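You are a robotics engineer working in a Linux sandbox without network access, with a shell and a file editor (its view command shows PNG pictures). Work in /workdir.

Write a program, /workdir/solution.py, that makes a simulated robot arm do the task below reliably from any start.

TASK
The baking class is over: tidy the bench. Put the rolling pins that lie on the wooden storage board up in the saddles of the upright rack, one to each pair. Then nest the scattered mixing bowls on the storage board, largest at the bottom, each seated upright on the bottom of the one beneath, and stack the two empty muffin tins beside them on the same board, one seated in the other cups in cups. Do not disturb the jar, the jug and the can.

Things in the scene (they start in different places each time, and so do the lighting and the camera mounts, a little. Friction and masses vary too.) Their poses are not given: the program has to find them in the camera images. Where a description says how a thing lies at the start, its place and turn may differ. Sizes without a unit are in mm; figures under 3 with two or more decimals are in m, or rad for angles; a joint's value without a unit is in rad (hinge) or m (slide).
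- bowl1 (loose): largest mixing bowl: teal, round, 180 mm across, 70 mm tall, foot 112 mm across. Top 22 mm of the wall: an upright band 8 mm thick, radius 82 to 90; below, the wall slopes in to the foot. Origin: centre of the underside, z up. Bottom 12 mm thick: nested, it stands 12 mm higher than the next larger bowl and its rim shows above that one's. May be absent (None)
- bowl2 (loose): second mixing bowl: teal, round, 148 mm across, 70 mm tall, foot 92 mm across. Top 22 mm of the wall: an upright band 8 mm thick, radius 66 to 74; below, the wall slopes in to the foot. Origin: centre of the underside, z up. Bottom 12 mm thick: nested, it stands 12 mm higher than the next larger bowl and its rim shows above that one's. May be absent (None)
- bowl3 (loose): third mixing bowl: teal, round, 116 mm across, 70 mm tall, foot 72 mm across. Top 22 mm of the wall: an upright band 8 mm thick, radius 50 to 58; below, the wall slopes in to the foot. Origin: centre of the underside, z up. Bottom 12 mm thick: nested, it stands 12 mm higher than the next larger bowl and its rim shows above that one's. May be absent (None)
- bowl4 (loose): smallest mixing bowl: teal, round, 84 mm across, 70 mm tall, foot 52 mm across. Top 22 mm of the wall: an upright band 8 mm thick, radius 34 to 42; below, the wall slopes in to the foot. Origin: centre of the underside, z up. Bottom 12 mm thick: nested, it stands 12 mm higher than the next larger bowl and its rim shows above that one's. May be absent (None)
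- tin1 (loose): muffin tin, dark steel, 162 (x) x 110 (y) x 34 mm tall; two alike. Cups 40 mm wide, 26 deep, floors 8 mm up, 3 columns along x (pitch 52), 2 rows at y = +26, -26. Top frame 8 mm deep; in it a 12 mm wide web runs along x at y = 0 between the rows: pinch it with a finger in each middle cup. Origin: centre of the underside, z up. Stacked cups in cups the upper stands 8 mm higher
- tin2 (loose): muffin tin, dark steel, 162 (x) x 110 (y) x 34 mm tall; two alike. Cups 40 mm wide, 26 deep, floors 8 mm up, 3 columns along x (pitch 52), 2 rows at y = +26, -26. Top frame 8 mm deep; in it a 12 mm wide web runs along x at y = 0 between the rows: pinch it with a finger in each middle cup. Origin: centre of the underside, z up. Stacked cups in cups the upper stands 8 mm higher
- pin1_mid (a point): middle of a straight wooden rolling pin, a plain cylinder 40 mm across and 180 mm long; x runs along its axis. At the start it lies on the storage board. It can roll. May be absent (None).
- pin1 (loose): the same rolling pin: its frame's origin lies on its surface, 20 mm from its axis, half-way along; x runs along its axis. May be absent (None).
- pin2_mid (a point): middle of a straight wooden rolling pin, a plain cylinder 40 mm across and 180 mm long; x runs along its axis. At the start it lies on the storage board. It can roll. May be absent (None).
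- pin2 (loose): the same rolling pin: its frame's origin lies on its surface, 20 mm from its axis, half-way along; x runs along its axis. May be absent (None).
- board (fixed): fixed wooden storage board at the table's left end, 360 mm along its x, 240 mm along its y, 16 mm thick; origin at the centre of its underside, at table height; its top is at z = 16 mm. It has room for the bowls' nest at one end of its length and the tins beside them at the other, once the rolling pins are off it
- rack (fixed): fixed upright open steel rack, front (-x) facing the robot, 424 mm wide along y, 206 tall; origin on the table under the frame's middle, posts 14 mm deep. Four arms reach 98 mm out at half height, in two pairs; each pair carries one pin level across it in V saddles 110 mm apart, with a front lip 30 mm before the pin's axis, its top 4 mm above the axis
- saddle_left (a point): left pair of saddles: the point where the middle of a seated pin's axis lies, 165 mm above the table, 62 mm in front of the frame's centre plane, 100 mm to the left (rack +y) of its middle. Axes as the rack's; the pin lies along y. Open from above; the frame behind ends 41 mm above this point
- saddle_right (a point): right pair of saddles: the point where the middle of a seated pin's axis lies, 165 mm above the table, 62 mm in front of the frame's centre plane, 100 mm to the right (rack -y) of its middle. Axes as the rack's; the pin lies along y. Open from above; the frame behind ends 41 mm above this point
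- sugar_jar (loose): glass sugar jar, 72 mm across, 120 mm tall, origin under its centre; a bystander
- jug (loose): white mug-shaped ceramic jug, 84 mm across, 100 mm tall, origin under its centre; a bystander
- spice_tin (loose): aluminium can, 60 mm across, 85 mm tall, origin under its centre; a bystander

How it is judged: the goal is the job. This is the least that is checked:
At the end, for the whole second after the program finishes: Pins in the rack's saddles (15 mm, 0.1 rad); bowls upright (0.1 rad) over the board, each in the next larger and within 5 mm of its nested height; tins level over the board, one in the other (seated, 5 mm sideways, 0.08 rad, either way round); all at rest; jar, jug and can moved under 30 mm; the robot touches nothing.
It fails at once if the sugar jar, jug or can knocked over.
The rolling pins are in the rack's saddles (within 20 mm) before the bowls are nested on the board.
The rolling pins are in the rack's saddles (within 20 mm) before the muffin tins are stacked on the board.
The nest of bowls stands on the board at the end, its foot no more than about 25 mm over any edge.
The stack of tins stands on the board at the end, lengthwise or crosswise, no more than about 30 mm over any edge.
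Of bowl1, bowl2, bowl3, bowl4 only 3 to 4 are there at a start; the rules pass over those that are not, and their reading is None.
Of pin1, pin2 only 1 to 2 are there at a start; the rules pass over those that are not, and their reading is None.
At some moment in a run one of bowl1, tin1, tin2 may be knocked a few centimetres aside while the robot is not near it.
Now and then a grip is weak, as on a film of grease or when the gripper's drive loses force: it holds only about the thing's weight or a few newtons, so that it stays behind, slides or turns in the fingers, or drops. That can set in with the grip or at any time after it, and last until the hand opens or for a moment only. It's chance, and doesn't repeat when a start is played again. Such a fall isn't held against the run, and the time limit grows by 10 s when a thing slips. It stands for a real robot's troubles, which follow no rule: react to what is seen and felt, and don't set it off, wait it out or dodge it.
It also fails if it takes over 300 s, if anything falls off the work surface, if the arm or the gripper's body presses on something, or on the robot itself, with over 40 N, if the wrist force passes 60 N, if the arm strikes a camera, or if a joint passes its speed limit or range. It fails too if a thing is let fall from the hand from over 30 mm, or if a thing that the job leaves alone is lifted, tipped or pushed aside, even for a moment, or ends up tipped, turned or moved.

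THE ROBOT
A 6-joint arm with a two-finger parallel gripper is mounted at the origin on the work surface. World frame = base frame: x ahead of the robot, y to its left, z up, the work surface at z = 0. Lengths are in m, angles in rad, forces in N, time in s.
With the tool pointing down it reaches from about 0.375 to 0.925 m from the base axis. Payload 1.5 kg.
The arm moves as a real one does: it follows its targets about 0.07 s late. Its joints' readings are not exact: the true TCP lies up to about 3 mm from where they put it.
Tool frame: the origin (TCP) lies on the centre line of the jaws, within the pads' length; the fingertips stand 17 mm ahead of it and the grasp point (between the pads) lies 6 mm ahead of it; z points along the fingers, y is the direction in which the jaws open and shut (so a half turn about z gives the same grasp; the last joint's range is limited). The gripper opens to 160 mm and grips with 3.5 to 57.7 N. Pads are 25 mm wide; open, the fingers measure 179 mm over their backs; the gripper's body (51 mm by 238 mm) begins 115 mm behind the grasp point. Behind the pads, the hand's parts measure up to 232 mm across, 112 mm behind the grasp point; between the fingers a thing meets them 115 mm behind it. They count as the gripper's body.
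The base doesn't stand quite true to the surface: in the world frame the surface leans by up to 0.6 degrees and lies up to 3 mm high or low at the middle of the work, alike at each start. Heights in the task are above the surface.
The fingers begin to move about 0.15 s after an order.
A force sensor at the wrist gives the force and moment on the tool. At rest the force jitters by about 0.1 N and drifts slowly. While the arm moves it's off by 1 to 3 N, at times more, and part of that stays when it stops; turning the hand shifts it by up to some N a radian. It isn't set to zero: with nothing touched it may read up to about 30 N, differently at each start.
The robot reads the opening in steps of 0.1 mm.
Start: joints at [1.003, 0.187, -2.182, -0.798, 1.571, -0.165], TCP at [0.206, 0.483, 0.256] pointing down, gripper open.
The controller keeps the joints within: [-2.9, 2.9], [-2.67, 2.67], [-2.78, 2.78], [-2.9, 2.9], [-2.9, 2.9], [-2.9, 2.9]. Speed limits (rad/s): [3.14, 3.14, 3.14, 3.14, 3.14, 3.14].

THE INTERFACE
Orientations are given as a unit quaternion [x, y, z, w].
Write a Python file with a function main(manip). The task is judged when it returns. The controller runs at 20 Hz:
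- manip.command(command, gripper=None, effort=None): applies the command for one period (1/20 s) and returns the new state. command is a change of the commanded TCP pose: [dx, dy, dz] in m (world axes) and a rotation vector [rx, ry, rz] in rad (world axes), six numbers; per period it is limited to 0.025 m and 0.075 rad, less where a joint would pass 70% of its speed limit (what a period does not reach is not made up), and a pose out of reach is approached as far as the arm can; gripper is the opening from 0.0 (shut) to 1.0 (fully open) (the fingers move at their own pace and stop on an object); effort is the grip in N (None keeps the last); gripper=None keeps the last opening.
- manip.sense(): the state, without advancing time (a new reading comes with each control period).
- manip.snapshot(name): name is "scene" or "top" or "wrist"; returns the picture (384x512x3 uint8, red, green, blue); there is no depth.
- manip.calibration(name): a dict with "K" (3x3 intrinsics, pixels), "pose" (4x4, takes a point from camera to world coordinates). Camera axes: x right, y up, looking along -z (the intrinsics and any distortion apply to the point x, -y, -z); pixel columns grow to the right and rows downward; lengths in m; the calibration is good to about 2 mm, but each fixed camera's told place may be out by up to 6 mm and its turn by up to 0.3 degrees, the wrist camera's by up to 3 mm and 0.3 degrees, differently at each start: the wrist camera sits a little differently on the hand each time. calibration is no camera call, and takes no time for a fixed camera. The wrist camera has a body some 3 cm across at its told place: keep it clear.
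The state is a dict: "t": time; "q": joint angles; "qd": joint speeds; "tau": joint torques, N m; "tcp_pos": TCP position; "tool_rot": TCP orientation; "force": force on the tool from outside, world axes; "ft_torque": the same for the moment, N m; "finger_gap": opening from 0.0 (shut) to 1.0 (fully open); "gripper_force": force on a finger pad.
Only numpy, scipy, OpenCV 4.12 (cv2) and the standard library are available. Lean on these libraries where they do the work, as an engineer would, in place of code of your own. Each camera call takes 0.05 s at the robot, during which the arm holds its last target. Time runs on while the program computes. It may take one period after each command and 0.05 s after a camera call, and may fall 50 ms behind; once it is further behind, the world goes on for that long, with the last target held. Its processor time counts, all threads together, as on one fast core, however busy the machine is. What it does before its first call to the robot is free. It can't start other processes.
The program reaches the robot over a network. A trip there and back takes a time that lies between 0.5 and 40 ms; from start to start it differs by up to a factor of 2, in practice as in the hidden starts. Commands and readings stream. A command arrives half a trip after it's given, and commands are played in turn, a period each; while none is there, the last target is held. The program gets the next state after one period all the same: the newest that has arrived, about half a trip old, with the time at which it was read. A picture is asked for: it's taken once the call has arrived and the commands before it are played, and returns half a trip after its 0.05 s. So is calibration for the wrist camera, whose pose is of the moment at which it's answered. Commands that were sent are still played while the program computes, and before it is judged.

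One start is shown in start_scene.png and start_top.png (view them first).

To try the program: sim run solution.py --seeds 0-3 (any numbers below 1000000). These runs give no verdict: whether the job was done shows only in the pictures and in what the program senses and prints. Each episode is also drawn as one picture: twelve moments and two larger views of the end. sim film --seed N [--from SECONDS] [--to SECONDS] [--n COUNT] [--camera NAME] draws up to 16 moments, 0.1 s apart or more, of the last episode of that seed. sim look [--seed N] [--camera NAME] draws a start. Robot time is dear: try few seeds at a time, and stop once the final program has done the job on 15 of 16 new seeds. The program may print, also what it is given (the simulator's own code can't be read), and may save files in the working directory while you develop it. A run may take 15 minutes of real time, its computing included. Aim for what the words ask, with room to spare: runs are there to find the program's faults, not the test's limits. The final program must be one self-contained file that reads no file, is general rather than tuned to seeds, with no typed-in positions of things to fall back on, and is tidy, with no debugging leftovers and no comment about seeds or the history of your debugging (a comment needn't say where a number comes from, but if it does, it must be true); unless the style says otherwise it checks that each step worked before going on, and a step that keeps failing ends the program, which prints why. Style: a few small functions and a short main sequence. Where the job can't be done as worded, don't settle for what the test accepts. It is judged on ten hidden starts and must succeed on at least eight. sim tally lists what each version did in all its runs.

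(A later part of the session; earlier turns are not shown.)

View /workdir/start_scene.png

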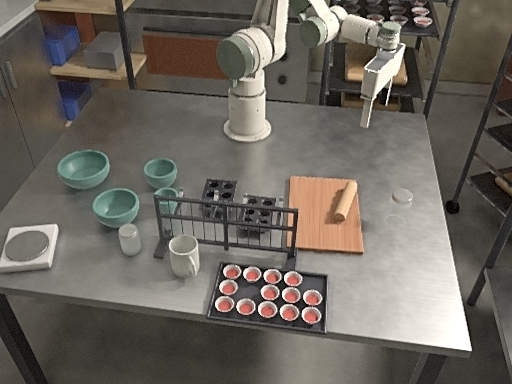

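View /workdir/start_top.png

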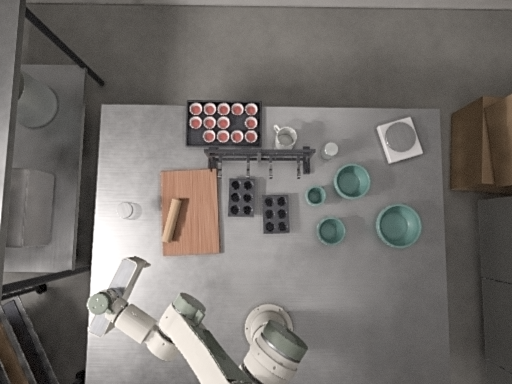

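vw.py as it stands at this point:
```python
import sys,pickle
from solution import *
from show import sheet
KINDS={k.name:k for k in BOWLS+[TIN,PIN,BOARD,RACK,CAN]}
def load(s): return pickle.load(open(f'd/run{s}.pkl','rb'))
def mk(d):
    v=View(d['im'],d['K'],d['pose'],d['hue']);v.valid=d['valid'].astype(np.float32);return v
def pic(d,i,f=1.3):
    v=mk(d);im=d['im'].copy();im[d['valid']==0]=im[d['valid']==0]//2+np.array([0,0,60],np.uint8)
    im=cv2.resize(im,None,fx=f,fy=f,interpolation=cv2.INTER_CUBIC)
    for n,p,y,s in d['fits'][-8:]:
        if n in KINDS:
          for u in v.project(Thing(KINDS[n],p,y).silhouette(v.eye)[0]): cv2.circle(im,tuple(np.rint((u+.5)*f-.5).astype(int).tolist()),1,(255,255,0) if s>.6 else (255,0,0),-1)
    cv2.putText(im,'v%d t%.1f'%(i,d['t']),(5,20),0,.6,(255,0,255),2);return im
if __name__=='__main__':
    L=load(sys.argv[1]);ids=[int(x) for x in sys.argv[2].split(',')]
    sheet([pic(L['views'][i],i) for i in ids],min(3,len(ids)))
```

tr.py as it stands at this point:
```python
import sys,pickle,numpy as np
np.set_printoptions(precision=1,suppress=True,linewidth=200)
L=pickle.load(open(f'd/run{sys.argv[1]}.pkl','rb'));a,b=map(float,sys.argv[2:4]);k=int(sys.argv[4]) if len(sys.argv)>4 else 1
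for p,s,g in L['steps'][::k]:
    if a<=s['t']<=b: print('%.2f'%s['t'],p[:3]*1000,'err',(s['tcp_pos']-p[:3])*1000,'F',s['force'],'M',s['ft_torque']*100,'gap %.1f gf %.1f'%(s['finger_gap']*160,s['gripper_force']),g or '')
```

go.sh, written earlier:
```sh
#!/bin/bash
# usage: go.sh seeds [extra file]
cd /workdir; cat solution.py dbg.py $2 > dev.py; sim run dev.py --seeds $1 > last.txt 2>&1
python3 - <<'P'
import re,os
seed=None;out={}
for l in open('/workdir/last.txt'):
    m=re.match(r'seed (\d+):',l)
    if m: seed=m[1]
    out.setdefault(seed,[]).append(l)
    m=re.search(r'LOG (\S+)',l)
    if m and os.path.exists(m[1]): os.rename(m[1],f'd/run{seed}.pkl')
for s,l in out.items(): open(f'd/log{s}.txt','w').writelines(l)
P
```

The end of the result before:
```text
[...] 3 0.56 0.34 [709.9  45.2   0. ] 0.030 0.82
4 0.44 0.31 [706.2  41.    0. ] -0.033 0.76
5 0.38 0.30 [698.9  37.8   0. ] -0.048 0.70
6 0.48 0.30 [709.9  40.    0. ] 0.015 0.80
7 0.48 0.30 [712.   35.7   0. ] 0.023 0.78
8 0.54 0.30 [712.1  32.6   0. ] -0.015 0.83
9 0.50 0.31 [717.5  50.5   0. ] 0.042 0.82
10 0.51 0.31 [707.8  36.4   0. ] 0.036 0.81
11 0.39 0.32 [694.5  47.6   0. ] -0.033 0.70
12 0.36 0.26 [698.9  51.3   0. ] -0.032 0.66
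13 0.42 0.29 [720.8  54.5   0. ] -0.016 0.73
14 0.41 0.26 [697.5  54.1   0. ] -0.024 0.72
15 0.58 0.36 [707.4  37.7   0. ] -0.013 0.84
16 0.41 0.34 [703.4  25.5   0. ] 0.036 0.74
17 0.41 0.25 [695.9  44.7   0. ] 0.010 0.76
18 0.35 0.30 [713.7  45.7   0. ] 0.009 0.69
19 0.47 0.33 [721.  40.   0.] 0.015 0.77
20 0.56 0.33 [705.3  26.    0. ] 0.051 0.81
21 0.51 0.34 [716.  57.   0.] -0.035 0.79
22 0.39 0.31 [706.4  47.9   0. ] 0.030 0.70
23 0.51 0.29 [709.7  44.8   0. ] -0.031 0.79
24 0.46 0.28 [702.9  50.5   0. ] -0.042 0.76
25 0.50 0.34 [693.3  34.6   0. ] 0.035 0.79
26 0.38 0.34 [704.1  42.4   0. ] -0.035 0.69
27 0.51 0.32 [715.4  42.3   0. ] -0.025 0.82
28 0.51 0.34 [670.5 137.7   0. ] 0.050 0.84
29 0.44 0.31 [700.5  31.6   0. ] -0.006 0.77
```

```bash
cd /workdir; ./go.sh 1-2; grep -v " v[01] " last.txt
```

```text
seed 1: ran (76.1 s, 1.44 s of it while the program computed)
  peaks (forces smoothed over 0.04 s; joint_speed as a share of its limit): {'wrist_N': 22.05, 'joint_speed': 0.59}
  printed:
       0.0 read_layout ['can [ 709.6 -489.8    0. ] yaw 0.000 s 0.62'] cpu 2.58
       4.3    v2 board [486.1 363.5  -5.7] yaw 0.119 s 1.00 d [-0.7 -2.1 -5.7]
       7.6    v3 board [488.8 366.8  -5.9] yaw 0.120 s 1.00 d [-1.   1.3 -5.9]
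       7.6 calibrate mount [  72.4   -3.6 -181.8] board board [487.5 365.1  -5.8] yaw 0.119 s 1.00 cpu 0.16
      23.2 feel_surface mount [  72.4   -3.6 -184. ] plane [ 2.5 -7.2 -2.2] cpu 0.29
      25.5    v4 rack [707.7  41.3  -0.8] yaw 0.006 s 0.58 d [ 5.4 -0.9  0. ]
      25.5 choose_grip pin [500.7 382.5  35.3] yaw 0.47 lean 0.00 open 66 cost 0.11 cpu 0.00
      27.2    v5 pin [513.2 375.7  16.6] yaw 0.483 s 1.00 d [ 0.5 -0.8  4.2]
      27.2    v5 pin [513.  375.4  12.4] yaw 0.482 s 1.00 d [-0.2 -0.3  0. ]
      27.2 choose_grip pin [513.  375.4  35.4] yaw 0.48 lean 0.00 open 66 cost 0.02 cpu 0.00
      30.2    v6 pin [512.1 375.9  14.4] yaw 0.487 s 1.00 d [-0.9  0.5  2. ]
      30.2    v6 pin [512.3 376.   12.4] yaw 0.487 s 1.00 d [0.2 0.1 0. ]
      33.6 pick_up gap 39.4 F 28.0 cpu 0.11
      34.5    v7 pin [512.1 375.7  25.5] yaw 0.484 s 0.83 d [-0.1 -0.2  0.8]
      34.5 plan_route [[512, 376, 213, 28], [645, 141, 213, 90], [645, 141, 209, 90]] cpu 0.06
      38.0    v8 pin [644.6 143.  171. ] yaw 1.588 s 0.86 d [ -0.5   1.9 -15.2]
      38.0 pin: it shifted in the fingers
      38.0 plan_route [[645, 141, 209, 90], [400, 125, 209, 90], [400, 125, 53, 90]] cpu 0.02
      43.8 put_down miss -0.5 cpu 0.04
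      45.1 choose_grip pin [400.  125.   21.2] yaw 1.58 lean 0.00 open 66 cost 0.13 cpu 0.00
      46.2    v9 pin [402.3 124.    0.4] yaw 1.579 s 0.98 d [-0.7  2.   2.2]
      46.2    v9 pin [402.3 123.6  -2.1] yaw 1.579 s 1.00 d [-0.1 -0.4  0. ]
      46.2 choose_grip pin [402.3 123.6  20.9] yaw 1.58 lean 0.00 open 66 cost 0.13 cpu 0.01
      48.7    v10 pin [400.7 125.2  -9.5] yaw 1.580 s 0.96 d [-1.6  1.7 -7.4]
      50.9 pin: something was in the way
      52.6 choose_grip pin [400.7 125.2  13.5] yaw 1.58 lean 0.00 open 66 cost 0.13 cpu 0.00
      53.7    v11 pin [402.4 124.2   0.7] yaw 1.576 s 0.98 d [-1.3  1.9 10.2]
      53.7    v11 pin [402.3 123.6  -2.1] yaw 1.577 s 0.99 d [-0.1 -0.6  0. ]
      53.7 choose_grip pin [402.3 123.6  20.9] yaw 1.58 lean 0.00 open 66 cost 0.13 cpu 0.00
      56.1    v12 pin [400.6 125.2  -9.6] yaw 1.581 s 0.96 d [-1.7  1.6 -7.5]
      58.3 pin: something was in the way
      60.0 choose_grip pin [400.6 125.2  13.4] yaw 1.58 lean 0.00 open 66 cost 0.13 cpu 0.01
      61.1    v13 pin [402.3 124.1   0.6] yaw 1.577 s 0.98 d [-1.3  1.9 10.2]
      61.1    v13 pin [402.3 123.6  -2.1] yaw 1.578 s 1.00 d [-0.1 -0.5  0. ]
      61.1 choose_grip pin [402.3 123.6  20.9] yaw 1.58 lean 0.00 open 66 cost 0.13 cpu 0.00
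      63.5    v14 pin [400.6 125.2  -9.6] yaw 1.581 s 0.97 d [-1.7  1.6 -7.5]
      65.7 pin: something was in the way
      67.4 choose_grip pin [400.6 125.2  13.4] yaw 1.58 lean 0.00 open 66 cost 0.13 cpu 0.00
      68.5    v15 pin [402.4 124.2   0.7] yaw 1.577 s 0.98 d [-1.2  1.9 10.3]
      68.5    v15 pin [402.3 123.6  -2.1] yaw 1.577 s 0.99 d [-0.1 -0.6  0. ]
      68.5 choose_grip pin [402.3 123.6  20.9] yaw 1.58 lean 0.00 open 66 cost 0.13 cpu 0.00
      70.9    v16 pin [400.6 125.2  -9.3] yaw 1.581 s 0.97 d [-1.7  1.6 -7.2]
      73.1 pin: something was in the way
      74.8 Stopped: the pin could not be put away: it does not come to rest in its place
      74.8 LOG d/r_225724537240.pkl
seed 2: ran (140.17 s, 2.1 s of it while the program computed)
  peaks (forces smoothed over 0.04 s; joint_speed as a share of its limit): {'wrist_N': 23.66, 'joint_speed': 0.52}
  printed:
       0.0 read_layout ['can [ 720.5 -236.5    0. ] yaw 0.000 s 0.80'] cpu 2.58
       4.2    v2 board [487.7 349.4  -5.9] yaw 0.008 s 1.00 d [-1.4 -0.3 -5.9]
       7.6    v3 board [483.3 353.1  -6.8] yaw 0.008 s 1.00 d [ 0.2  0.5 -6.8]
       7.6 calibrate mount [  72.8   -7.4 -181.8] board board [485.5 351.3  -6.4] yaw 0.008 s 1.00 cpu 0.22
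      22.9 feel_surface mount [  72.8   -7.4 -184.7] plane [ 1.6 -6.6 -1.9] cpu 0.29
      25.1    v4 rack [717.2  46.2  -1. ] yaw 0.020 s 0.61 d [-0.4 -1.8  0. ]
      25.1 choose_grip pin [417.9 328.2  35.6] yaw 0.31 lean 0.00 open 66 cost 0.09 cpu 0.00
      26.9    v5 pin [415.4 326.8  14.6] yaw 0.321 s 0.98 d [0.5 1.6 2. ]
      26.9    v5 pin [415.2 326.8  12.6] yaw 0.322 s 0.98 d [-0.3 -0.1  0. ]
      26.9 choose_grip pin [415.2 326.8  35.6] yaw 0.32 lean 0.00 open 66 cost 0.04 cpu 0.00
      29.8    v6 pin [414.  327.2  14. ] yaw 0.319 s 0.99 d [-1.1  0.4  1.4]
      29.8    v6 pin [414.1 327.2  12.6] yaw 0.319 s 1.00 d [0.1 0.1 0. ]
      33.2 pick_up gap 39.4 F 28.0 cpu 0.12
      34.1    v7 pin [413.7 328.   27.2] yaw 0.325 s 0.83 d [-0.5  0.7  2.1]
      34.1 plan_route [[414, 327, 213, 18], [654, 145, 213, 91], [654, 145, 209, 91]] cpu 0.07
      37.7    v8 pin [652.8 145.2 190.7] yaw 1.578 s 0.83 d [-0.3  0.1  4.6]
      40.9 put_down miss 1.9 cpu 0.05
      43.0    v9 pin [651.9 145.5 147.2] yaw 1.589 s 1.00 d [-1.3  0.5  0.7]
      43.0 choose_grip tin [468.6 -29.6  40.1] yaw -0.09 lean -0.00 open 42 cost 0.34 cpu 0.01
      43.0 choose_grip tin [475.  123.6  39.1] yaw 0.01 lean -0.00 open 42 cost 0.34 cpu 0.00
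      43.0 choose_grip tin [468.6 -29.6  40.1] yaw -0.09 lean -0.00 open 42 cost 0.34 cpu 0.00
      45.3    v10 tin [464.7 -28.7   0.1] yaw 3.065 s 0.92 d [-0.9 -2.1  1. ]
      45.3    v10 tin [464.5 -28.7  -1. ] yaw 3.065 s 0.92 d [-0.2 -0.   0. ]
      45.3 choose_grip tin [464.5 -28.7  40. ] yaw -0.08 lean -0.00 open 42 cost 0.00 cpu 0.00
      47.6    v11 tin [464.7 -27.6   0.8] yaw 3.063 s 0.94 d [0.1 1.1 1.7]
      47.6    v11 tin [464.7 -27.8  -1. ] yaw 3.061 s 0.88 d [ 0.  -0.2  0. ]
      49.9 pick_up gap 11.8 F 28.0 cpu 0.10
      50.8    v12 tin [465.  -26.9  13.2] yaw 3.063 s 0.94 d [0.2 0.9 1.8]
      50.8 plan_route [[465, -28, 93, -4], [583, 352, 93, -89], [583, 352, 72, -89]] cpu 0.18
      54.6    v13 tin [583.5 352.   32.4] yaw 1.581 s 0.97 d [-0.1 -0.1  1.8]
      57.4 put_down miss 0.2 cpu 0.03
      59.8    v14 tin [583.9 353.   11.8] yaw 1.578 s 0.92 d [ 0.4 -2.1 -1.6]
      59.8    v14 tin [583.9 352.7  12.7] yaw 1.578 s 0.93 d [-0.  -0.3  0. ]
      59.8 choose_grip tin [475.  123.6  39.1] yaw 0.01 lean -0.00 open 42 cost 0.34 cpu 0.00
      61.9    v15 tin [443.5 158.6  -2.9] yaw 3.164 s 0.79 d [-1.5 -1.  -0.9]
      61.9    v15 tin [443.6 158.6  -2.2] yaw 3.164 s 0.80 d [ 0.2 -0.   0. ]
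      61.9 choose_grip tin [443.6 158.6  38.8] yaw 0.02 lean -0.00 open 42 cost 0.03 cpu 0.01
      62.8    v16 tin [444.7 158.6  -1.7] yaw 3.164 s 0.84 d [ 1.1 -3.   0.6]
      62.8    v16 tin [444.6 158.6  -2.2] yaw 3.164 s 0.84 d [-0.1 -0.   0. ]
      62.8 choose_grip tin [444.6 158.6  38.8] yaw 0.02 lean -0.00 open 42 cost 0.03 cpu 0.00
      65.2    v17 tin [444.1 159.6  -1.8] yaw 3.164 s 0.82 d [-0.5  1.   0.5]
      65.2    v17 tin [444.2 159.6  -2.2] yaw 3.163 s 0.80 d [ 0. -0.  0.]
      67.5 pick_up gap 11.8 F 28.0 cpu 0.10
      68.4    v18 tin [444.2 160.1  10.7] yaw 3.162 s 0.85 d [-0.1  0.5  0.6]
      68.4 plan_route [[444, 160, 73, 1], [460, 300, 73, -89], [458, 351, 73, -89], [458, 351, 103, -89]] cpu 0.12
      71.8    v19 tin [459.1 351.7  62.9] yaw 1.575 s 0.80 d [0.5 0.4 1.6]
      72.0    v20 tin [585.  353.8  12.7] yaw 1.582 s 0.94 d [ 1.1 -1.9  0. ]
      76.4 put_down miss 0.3 cpu 0.05
      78.8    v21 tin [584.2 352.6  19.8] yaw 1.582 s 0.93 d [ 0.3 -0.2 -1.9]
      78.8 choose_grip bowl1 [ 541.  -369.1   70.6] yaw -1.57 lean -0.00 open 30 cost 0.10 cpu 0.01
      81.5    v22 bowl1 [ 625.2 -365.8   -0.3] yaw 0.000 s 1.00 d [ 1.1  0.3 -1.8]
      81.5    v22 bowl1 [ 624.9 -366.1    1.5] yaw 0.000 s 1.00 d [-0.3 -0.3  0. ]
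      81.5 choose_grip bowl1 [ 538.9 -366.1   70.5] yaw -1.57 lean -0.00 open 30 cost 0.10 cpu 0.01
      84.0    v23 bowl1 [ 625.6 -366.1    0.7] yaw 0.000 s 1.00 d [ 0.7 -0.  -0.8]
      84.0    v23 bowl1 [ 625.4 -366.     1.5] yaw 0.000 s 1.00 d [-0.2  0.1  0. ]
      86.2 pick_up gap 8.1 F 44.8 cpu 0.10
      87.1    v24 bowl1 [ 626.7 -371.9    4.5] yaw 0.000 s 0.62 d [ 2.  -6.3 -8.6]
      87.1 bowl1: it shifted in the fingers
      87.1 plan_route [[539, -366, 101, -90], [514, -375, 101, -90], [514, -375, 103, -90]] cpu 0.14
      91.2 put_down miss 0.5 cpu 0.04
      92.4 choose_grip bowl1 [ 686.  -375.    71.7] yaw -1.57 lean 0.00 open 30 cost 0.11 cpu 0.01
      93.8    v25 bowl1 [ 597.4 -382.3    0.1] yaw 0.000 s 1.00 d [ 0.4 -1.3 -2.6]
      93.8    v25 bowl1 [ 597.8 -382.5    1.6] yaw 0.000 s 1.00 d [ 0.4 -0.2  0. ]
      93.8 choose_grip bowl1 [ 683.8 -382.5   70.6] yaw -1.57 lean 0.00 open 30 cost 0.11 cpu 0.01
      96.2    v26 bowl1 [ 597.1 -381.     2.4] yaw 0.000 s 1.00 d [-0.7  1.5  0.8]
      96.2    v26 bowl1 [ 597.1 -381.1    1.6] yaw 0.000 s 1.00 d [-0.1 -0.1  0. ]
      98.4 pick_up gap 8.1 F 44.9 cpu 0.09
      99.3    v27 bowl1 [ 596.6 -381.    14.4] yaw 0.000 s 0.55 d [-0.3 -0.1  0.9]
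      99.3 bowl1: it shifted in the fingers
      99.3 plan_route [[683, -381, 101, -90], [686, -375, 101, -90], [686, -375, 103, -90]] cpu 0.14
     103.3 put_down miss 1.4 cpu 0.05
     104.5 choose_grip bowl1 [ 686.  -375.    72.6] yaw -1.57 lean 0.00 open 30 cost 0.11 cpu 0.02
     105.7    v28 bowl1 [ 601.6 -376.7    0.1] yaw 0.000 s 1.00 d [-1.4  1.3 -3.5]
     105.7    v28 bowl1 [ 602.  -376.9    1.6] yaw 0.000 s 1.00 d [ 0.4 -0.2  0. ]
     105.7 choose_grip bowl1 [ 688.  -376.9   70.6] yaw -1.57 lean 0.00 open 30 cost 0.11 cpu 0.01
     108.1    v29 bowl1 [ 601.1 -375.5    3.3] yaw 0.000 s 0.93 d [-0.9  1.4  1.8]
     108.1    v29 bowl1 [ 601.1 -375.7    1.6] yaw 0.000 s 1.00 d [ 0.  -0.3  0. ]
     110.3 pick_up gap 8.1 F 44.9 cpu 0.12
     111.2    v30 bowl1 [ 600.4 -375.4   13.4] yaw 0.000 s 0.55 d [-0.6  0.2 -0.1]
     111.2 bowl1: it shifted in the fingers
     111.2 plan_route [[687, -376, 101, -90], [686, -375, 101, -90], [686, -375, 103, -90]] cpu 0.13
     115.2 put_down miss 1.4 cpu 0.04
     116.4 choose_grip bowl1 [ 686.  -375.    72.7] yaw -1.57 lean 0.00 open 30 cost 0.11 cpu 0.01
     117.6    v31 bowl1 [ 601.6 -376.3    0.1] yaw 0.000 s 1.00 d [-1.4  1.7 -3.6]
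     117.6    v31 bowl1 [ 602.  -376.5    1.6] yaw 0.000 s 1.00 d [ 0.4 -0.2  0. ]
     117.6 choose_grip bowl1 [ 688.  -376.5   70.6] yaw -1.57 lean 0.00 open 30 cost 0.11 cpu 0.01
     119.3    v32 bowl1 [ 601.5 -375.3    3.8] yaw 0.000 s 0.93 d [-0.5  1.2  2.2]
     119.3    v32 bowl1 [ 601.5 -375.7    1.6] yaw 0.000 s 1.00 d [-0.  -0.3  0. ]
     121.5 pick_up gap 8.1 F 45.0 cpu 0.08
     122.4    v33 bowl1 [ 601.  -374.6   13.7] yaw 0.000 s 0.55 d [-0.4  0.7  0.3]
     122.4 bowl1: it shifted in the fingers
     122.4 plan_route [[687, -376, 101, -90], [686, -375, 101, -90], [686, -375, 103, -90]] cpu 0.14
     126.4 put_down miss 0.8 cpu 0.04
     127.6 choose_grip bowl1 [ 686.  -375.    72.1] yaw -1.57 lean 0.00 open 30 cost 0.11 cpu 0.01
     128.8    v34 bowl1 [ 602.  -375.7    0.2] yaw 0.000 s 1.00 d [-1.  -0.7 -2.9]
     128.8    v34 bowl1 [ 602.4 -376.     1.6] yaw 0.000 s 1.00 d [ 0.4 -0.2  0. ]
     128.8 choose_grip bowl1 [ 688.4 -376.    70.6] yaw -1.57 lean 0.00 open 30 cost 0.11 cpu 0.02
     130.6    v35 bowl1 [ 601.8 -375.     3.7] yaw 0.000 s 0.93 d [-0.6  1.   2.1]
     130.6    v35 bowl1 [ 601.7 -375.3    1.6] yaw 0.000 s 1.00 d [-0.1 -0.3  0. ]
     132.8 pick_up gap 8.1 F 45.0 cpu 0.08
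     133.6    v36 bowl1 [ 601.2 -374.5   14. ] yaw 0.000 s 0.55 d [-0.4  0.7  0.6]
     133.6 bowl1: it shifted in the fingers
     133.6 plan_route [[688, -375, 101, -90], [686, -375, 101, -90], [686, -375, 103, -90]] cpu 0.13
     137.6 put_down miss 1.4 cpu 0.04
     138.8 Stopped: the bowl1 could not be put away: it does not come to rest in its place
     138.8 LOG d/r_225800328475.pkl
seed 1 drawn, picture: /workdir/pics/film_37_1.png
seed 2 drawn, picture: /workdir/pics/film_37_2.png
2 run
```

```bash
cd /workdir; python3 -c "
from vw import *
L=load(2);M=load(1)
sheet([pic(M['views'][i],i) for i in (7,8,10)]+[pic(L['views'][i],i) for i in (20,21,23,24,27,26)],3)"; python3 tr.py 1 33.4 38.2 3;  python3 tr.py 2 86 87.2 2; python3 tr.py 2 98.2 99.4 2
```

View /workdir/m.png

```text
33.41 [512.3 376.   35.4] err [-0.  -0.  -0.2] F [ -0.6 -12.7  -5.2] M [ -9.3  11.  -21.2] gap 42.4 gf 0.0 
33.56 [512.3 376.   35.4] err [-0.1  0.  -0.2] F [ -0.6 -12.4  -6. ] M [ -5.9   7.5 -20.4] gap 39.4 gf 28.0 
33.71 [512.3 376.   35.7] err [-0.1 -0.  -0.4] F [ -0.5 -12.4  -6.4] M [ -7.3   6.2 -21. ] gap 39.4 gf 28.0 
33.86 [512.3 376.   38.6] err [-0.3 -0.2 -2.9] F [ -0.5 -12.5  -7.2] M [ -9.5   9.4 -19.9] gap 39.4 gf 28.0 
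34.01 [512.3 376.   44.2] err [-0.3 -0.2 -4.5] F [ -0.5 -13.1  -7.5] M [ -9.6  11.6 -20.5] gap 39.4 gf 28.0 
34.16 [512.3 376.   47.1] err [ 0.5  0.3 -0.8] F [ -0.6 -12.7  -6.7] M [ -8.7   9.9 -20.1] gap 39.4 gf 28.0 
34.31 [512.3 376.   47.4] err [0.3 0.2 0.6] F [ -0.6 -12.8  -6.8] M [ -9.8   9.8 -20.6] gap 39.4 gf 28.0 
34.55 [512.3 376.   48.5] err [-0.1 -0.1 -0.9] F [ -0.5 -12.7  -7. ] M [-10.   10.2 -20.8] gap 39.4 gf 28.0 
34.70 [512.3 376.   61.1] err [ -1.3  -0.8 -12.6] F [ -0.6 -13.   -8.3] M [-11.   10.2 -19.9] gap 39.4 gf 28.0 
34.85 [512.3 376.   88.8] err [ -1.7  -1.  -23.1] F [ -1.  -13.3  -8.5] M [-10.1   9.  -20.2] gap 39.4 gf 28.0 
35.00 [512.3 376.  119.8] err [ -0.7  -0.4 -22.3] F [ -0.5 -13.7  -6.4] M [ -9.3   8.4 -20.5] gap 39.4 gf 28.0 
35.15 [512.3 376.  150.9] err [ -1.1  -0.6 -21.9] F [ -0.2 -13.8  -7. ] M [-10.3  10.4 -21. ] gap 39.4 gf 28.0 
35.30 [512.3 376.  181.8] err [ -1.4  -0.7 -21.8] F [ -0.1 -12.7  -7.2] M [ -9.5   9.4 -19.9] gap 39.4 gf 28.0 
35.45 [512.3 376.  205.5] err [ -1.2  -0.6 -14.9] F [ -0.6 -12.1  -5.5] M [ -9.3  11.2 -21.3] gap 39.4 gf 28.0 
35.60 [512.3 376.  212.8] err [-0.1  0.1 -0.7] F [ -0.6 -13.   -4.9] M [-10.2  10.4 -21. ] gap 39.4 gf 28.0 
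35.75 [512.8 375.  213. ] err [-1.6  0.4  0.3] F [ -0.3 -12.9  -7. ] M [-10.8  10.6 -20.5] gap 39.4 gf 28.0 
35.90 [519.3 363.5 213. ] err [-7.6 10.5 -1.1] F [ -1.7 -11.1  -6.7] M [  3.2  20.5 -20.4] gap 39.4 gf 28.0 
36.05 [533.5 338.4 213. ] err [-12.7  20.6  -1.6] F [ -0.8 -11.4  -7.4] M [  0.6  14.9 -20.3] gap 39.4 gf 28.0 
36.20 [549.4 310.2 213. ] err [-13.   21.2  -1.7] F [ -0.4 -12.6  -7.4] M [-10.3   7.4 -19.4] gap 39.4 gf 28.0 
36.35 [565.3 282.  213. ] err [-12.7  20.8  -1.6] F [  1.4 -13.2  -6.9] M [-10.9   5.7 -18.3] gap 39.4 gf 28.0 
36.50 [581.2 253.8 213. ] err [-13.   20.7  -1.2] F [  1.4 -11.9  -6.6] M [-12.2   7.6 -17.9] gap 39.4 gf 28.0 
36.65 [597.2 225.6 213. ] err [-12.8  20.8  -1. ] F [  1.3 -11.8  -6.5] M [-14.2   6.4 -16. ] gap 39.4 gf 28.0 
36.80 [613.1 197.5 213. ] err [-12.8  20.8  -1.1] F [  1.1 -11.7  -8.2] M [-14.6   5.1 -15.1] gap 39.4 gf 28.0 
36.95 [628.9 169.4 213. ] err [-12.7  20.7  -1.2] F [  2.  -11.4  -6.4] M [-15.1   3.7 -12.9] gap 39.4 gf 28.0 
37.10 [641.1 147.9 213. ] err [-9.3 14.6 -1.3] F [  3.2 -11.5  -7.2] M [-22.1  -2.4 -11.7] gap 39.4 gf 28.0 
37.25 [644.8 141.3 213. ] err [-2.6  2.6 -1.5] F [  3.5 -11.9  -6.7] M [-29.1  -6.4  -9.4] gap 39.4 gf 28.0 
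37.40 [644.9 141.1 212.7] err [-0.9 -0.2 -1.1] F [  3.1 -10.5  -6.8] M [-18.3   2.2  -9.6] gap 39.4 gf 28.0 
37.55 [644.9 141.1 210.7] err [-0.9 -0.2  0.7] F [  2.9 -11.   -7. ] M [-20.5   2.9 -10. ] gap 39.4 gf 28.0 
37.70 [644.9 141.1 209.3] err [ 0.4 -0.1  1.4] F [  3.2 -11.   -6.6] M [-19.4  -1.8 -10.4] gap 39.4 gf 28.0 
37.95 [644.9 141.1 209.2] err [-0.   0.2 -0. ] F [  2.9 -10.5  -6.5] M [-13.7   1.1  -9.5] gap 39.4 gf 28.0 
38.10 [644.9 141.1 209.2] err [-0.1  0.1 -0.1] F [  2.9 -10.6  -6.9] M [-13.8   2.3  -9.8] gap 39.4 gf 28.0 
86.02 [ 539.4 -366.    70.5] err [-0.1 -0.  -0. ] F [ -2.8  -3.8 -18.1] M [ -0.2 -28.3   5.6] gap 23.1 gf 0.0 {'gripper': 0.0, 'effort': 45}
86.12 [ 539.4 -366.    70.5] err [1.1 0.9 0.2] F [ -0.3   1.  -15.7] M [  37.8 -136.4  -17.1] gap 8.1 gf 44.7 
86.22 [ 539.4 -366.    70.5] err [ 1.2 -0.4  0.9] F [ -2.2  -4.1 -15.7] M [-10.3 -94.7   9.6] gap 8.1 gf 44.8 
86.32 [ 539.4 -366.    70.8] err [ 1.1 -0.3  0.8] F [ -3.4  -3.3 -14.6] M [  3.4 -57.   10.5] gap 8.1 gf 44.8 
86.42 [ 539.4 -366.    72.3] err [ 0.9 -0.  -1.2] F [ -1.8  -4.1 -16.1] M [ -21.2 -100.     1.8] gap 8.1 gf 44.8 
86.52 [ 539.4 -366.    75.6] err [ 0.5  0.1 -3.3] F [ -1.9  -4.2 -16.2] M [-15.1 -93.5   4.8] gap 8.0 gf 44.7 
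86.62 [ 539.4 -366.    79.4] err [-0.1  0.4 -4.4] F [ -2.2  -4.2 -17.9] M [ -3.5 -61.2   6.2] gap 7.8 gf 44.6 
86.72 [ 539.4 -366.    81.8] err [-1.2  0.4 -3.4] F [ -3.7  -4.6 -20.4] M [-4.2 -2.6  5. ] gap 7.7 gf 44.9 
86.82 [ 539.4 -366.    82.5] err [-0.8  0.3 -1.2] F [ -3.   -3.8 -19.8] M [ -0.7 -13.5   5.8] gap 7.7 gf 44.9 
86.92 [ 539.4 -366.    82.5] err [-0.6  0.2 -0.3] F [ -2.8  -3.8 -19.9] M [ -0.2 -13.1   6.4] gap 7.7 gf 44.9 
98.28 [ 683.1 -381.1   70.6] err [-0.1  0.  -0. ] F [ -3.  -4. -18.] M [ -0.2 -30.1   6.7] gap 14.4 gf 0.0 
98.38 [ 683.1 -381.1   70.6] err [-0.2 -0.4  0.2] F [ -3.9  -3.2 -15.1] M [15.8 43.8 -1.5] gap 8.1 gf 44.9 
98.48 [ 683.1 -381.1   70.6] err [-0.1 -0.3  0.1] F [ -3.5  -3.4 -15.2] M [11.6 30.5 -0.8] gap 8.1 gf 44.9 
98.58 [ 683.1 -381.1   71.4] err [-0.1 -0.3 -0.6] F [ -3.3  -3.3 -15.2] M [13.4 28.8  0.1] gap 8.1 gf 44.9 
98.68 [ 683.1 -381.1   73.8] err [-0.2 -0.3 -2.8] F [ -3.7  -3.6 -15.7] M [ 8.5 31.3  0.7] gap 8.1 gf 44.9 
98.78 [ 683.1 -381.1   77.6] err [-0.7 -0.2 -4.9] F [ -4.1  -3.8 -17.1] M [ 1.8 26.4  5.7] gap 8.0 gf 44.7 
98.88 [ 683.1 -381.1   80.9] err [-0.1  0.4 -4. ] F [ -3.4  -4.6 -20.3] M [ -4.6 -44.6   7.2] gap 7.7 gf 44.8 
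98.98 [ 683.1 -381.1   82.3] err [ 0.3  0.3 -1.5] F [ -3.2  -3.4 -19.9] M [  2.9 -47.    7.4] gap 7.7 gf 44.9 
99.08 [ 683.1 -381.1   82.6] err [0.4 0.  0.3] F [ -3.1  -3.8 -19.6] M [ -2.3 -46.3   6.5] gap 7.7 gf 44.9 
99.27 [ 683.1 -381.1   82.6] err [-0.2  0.1 -0.1] F [ -3.2  -3.8 -20. ] M [ -2.1 -44.4   7. ] gap 7.7 gf 44.9
```

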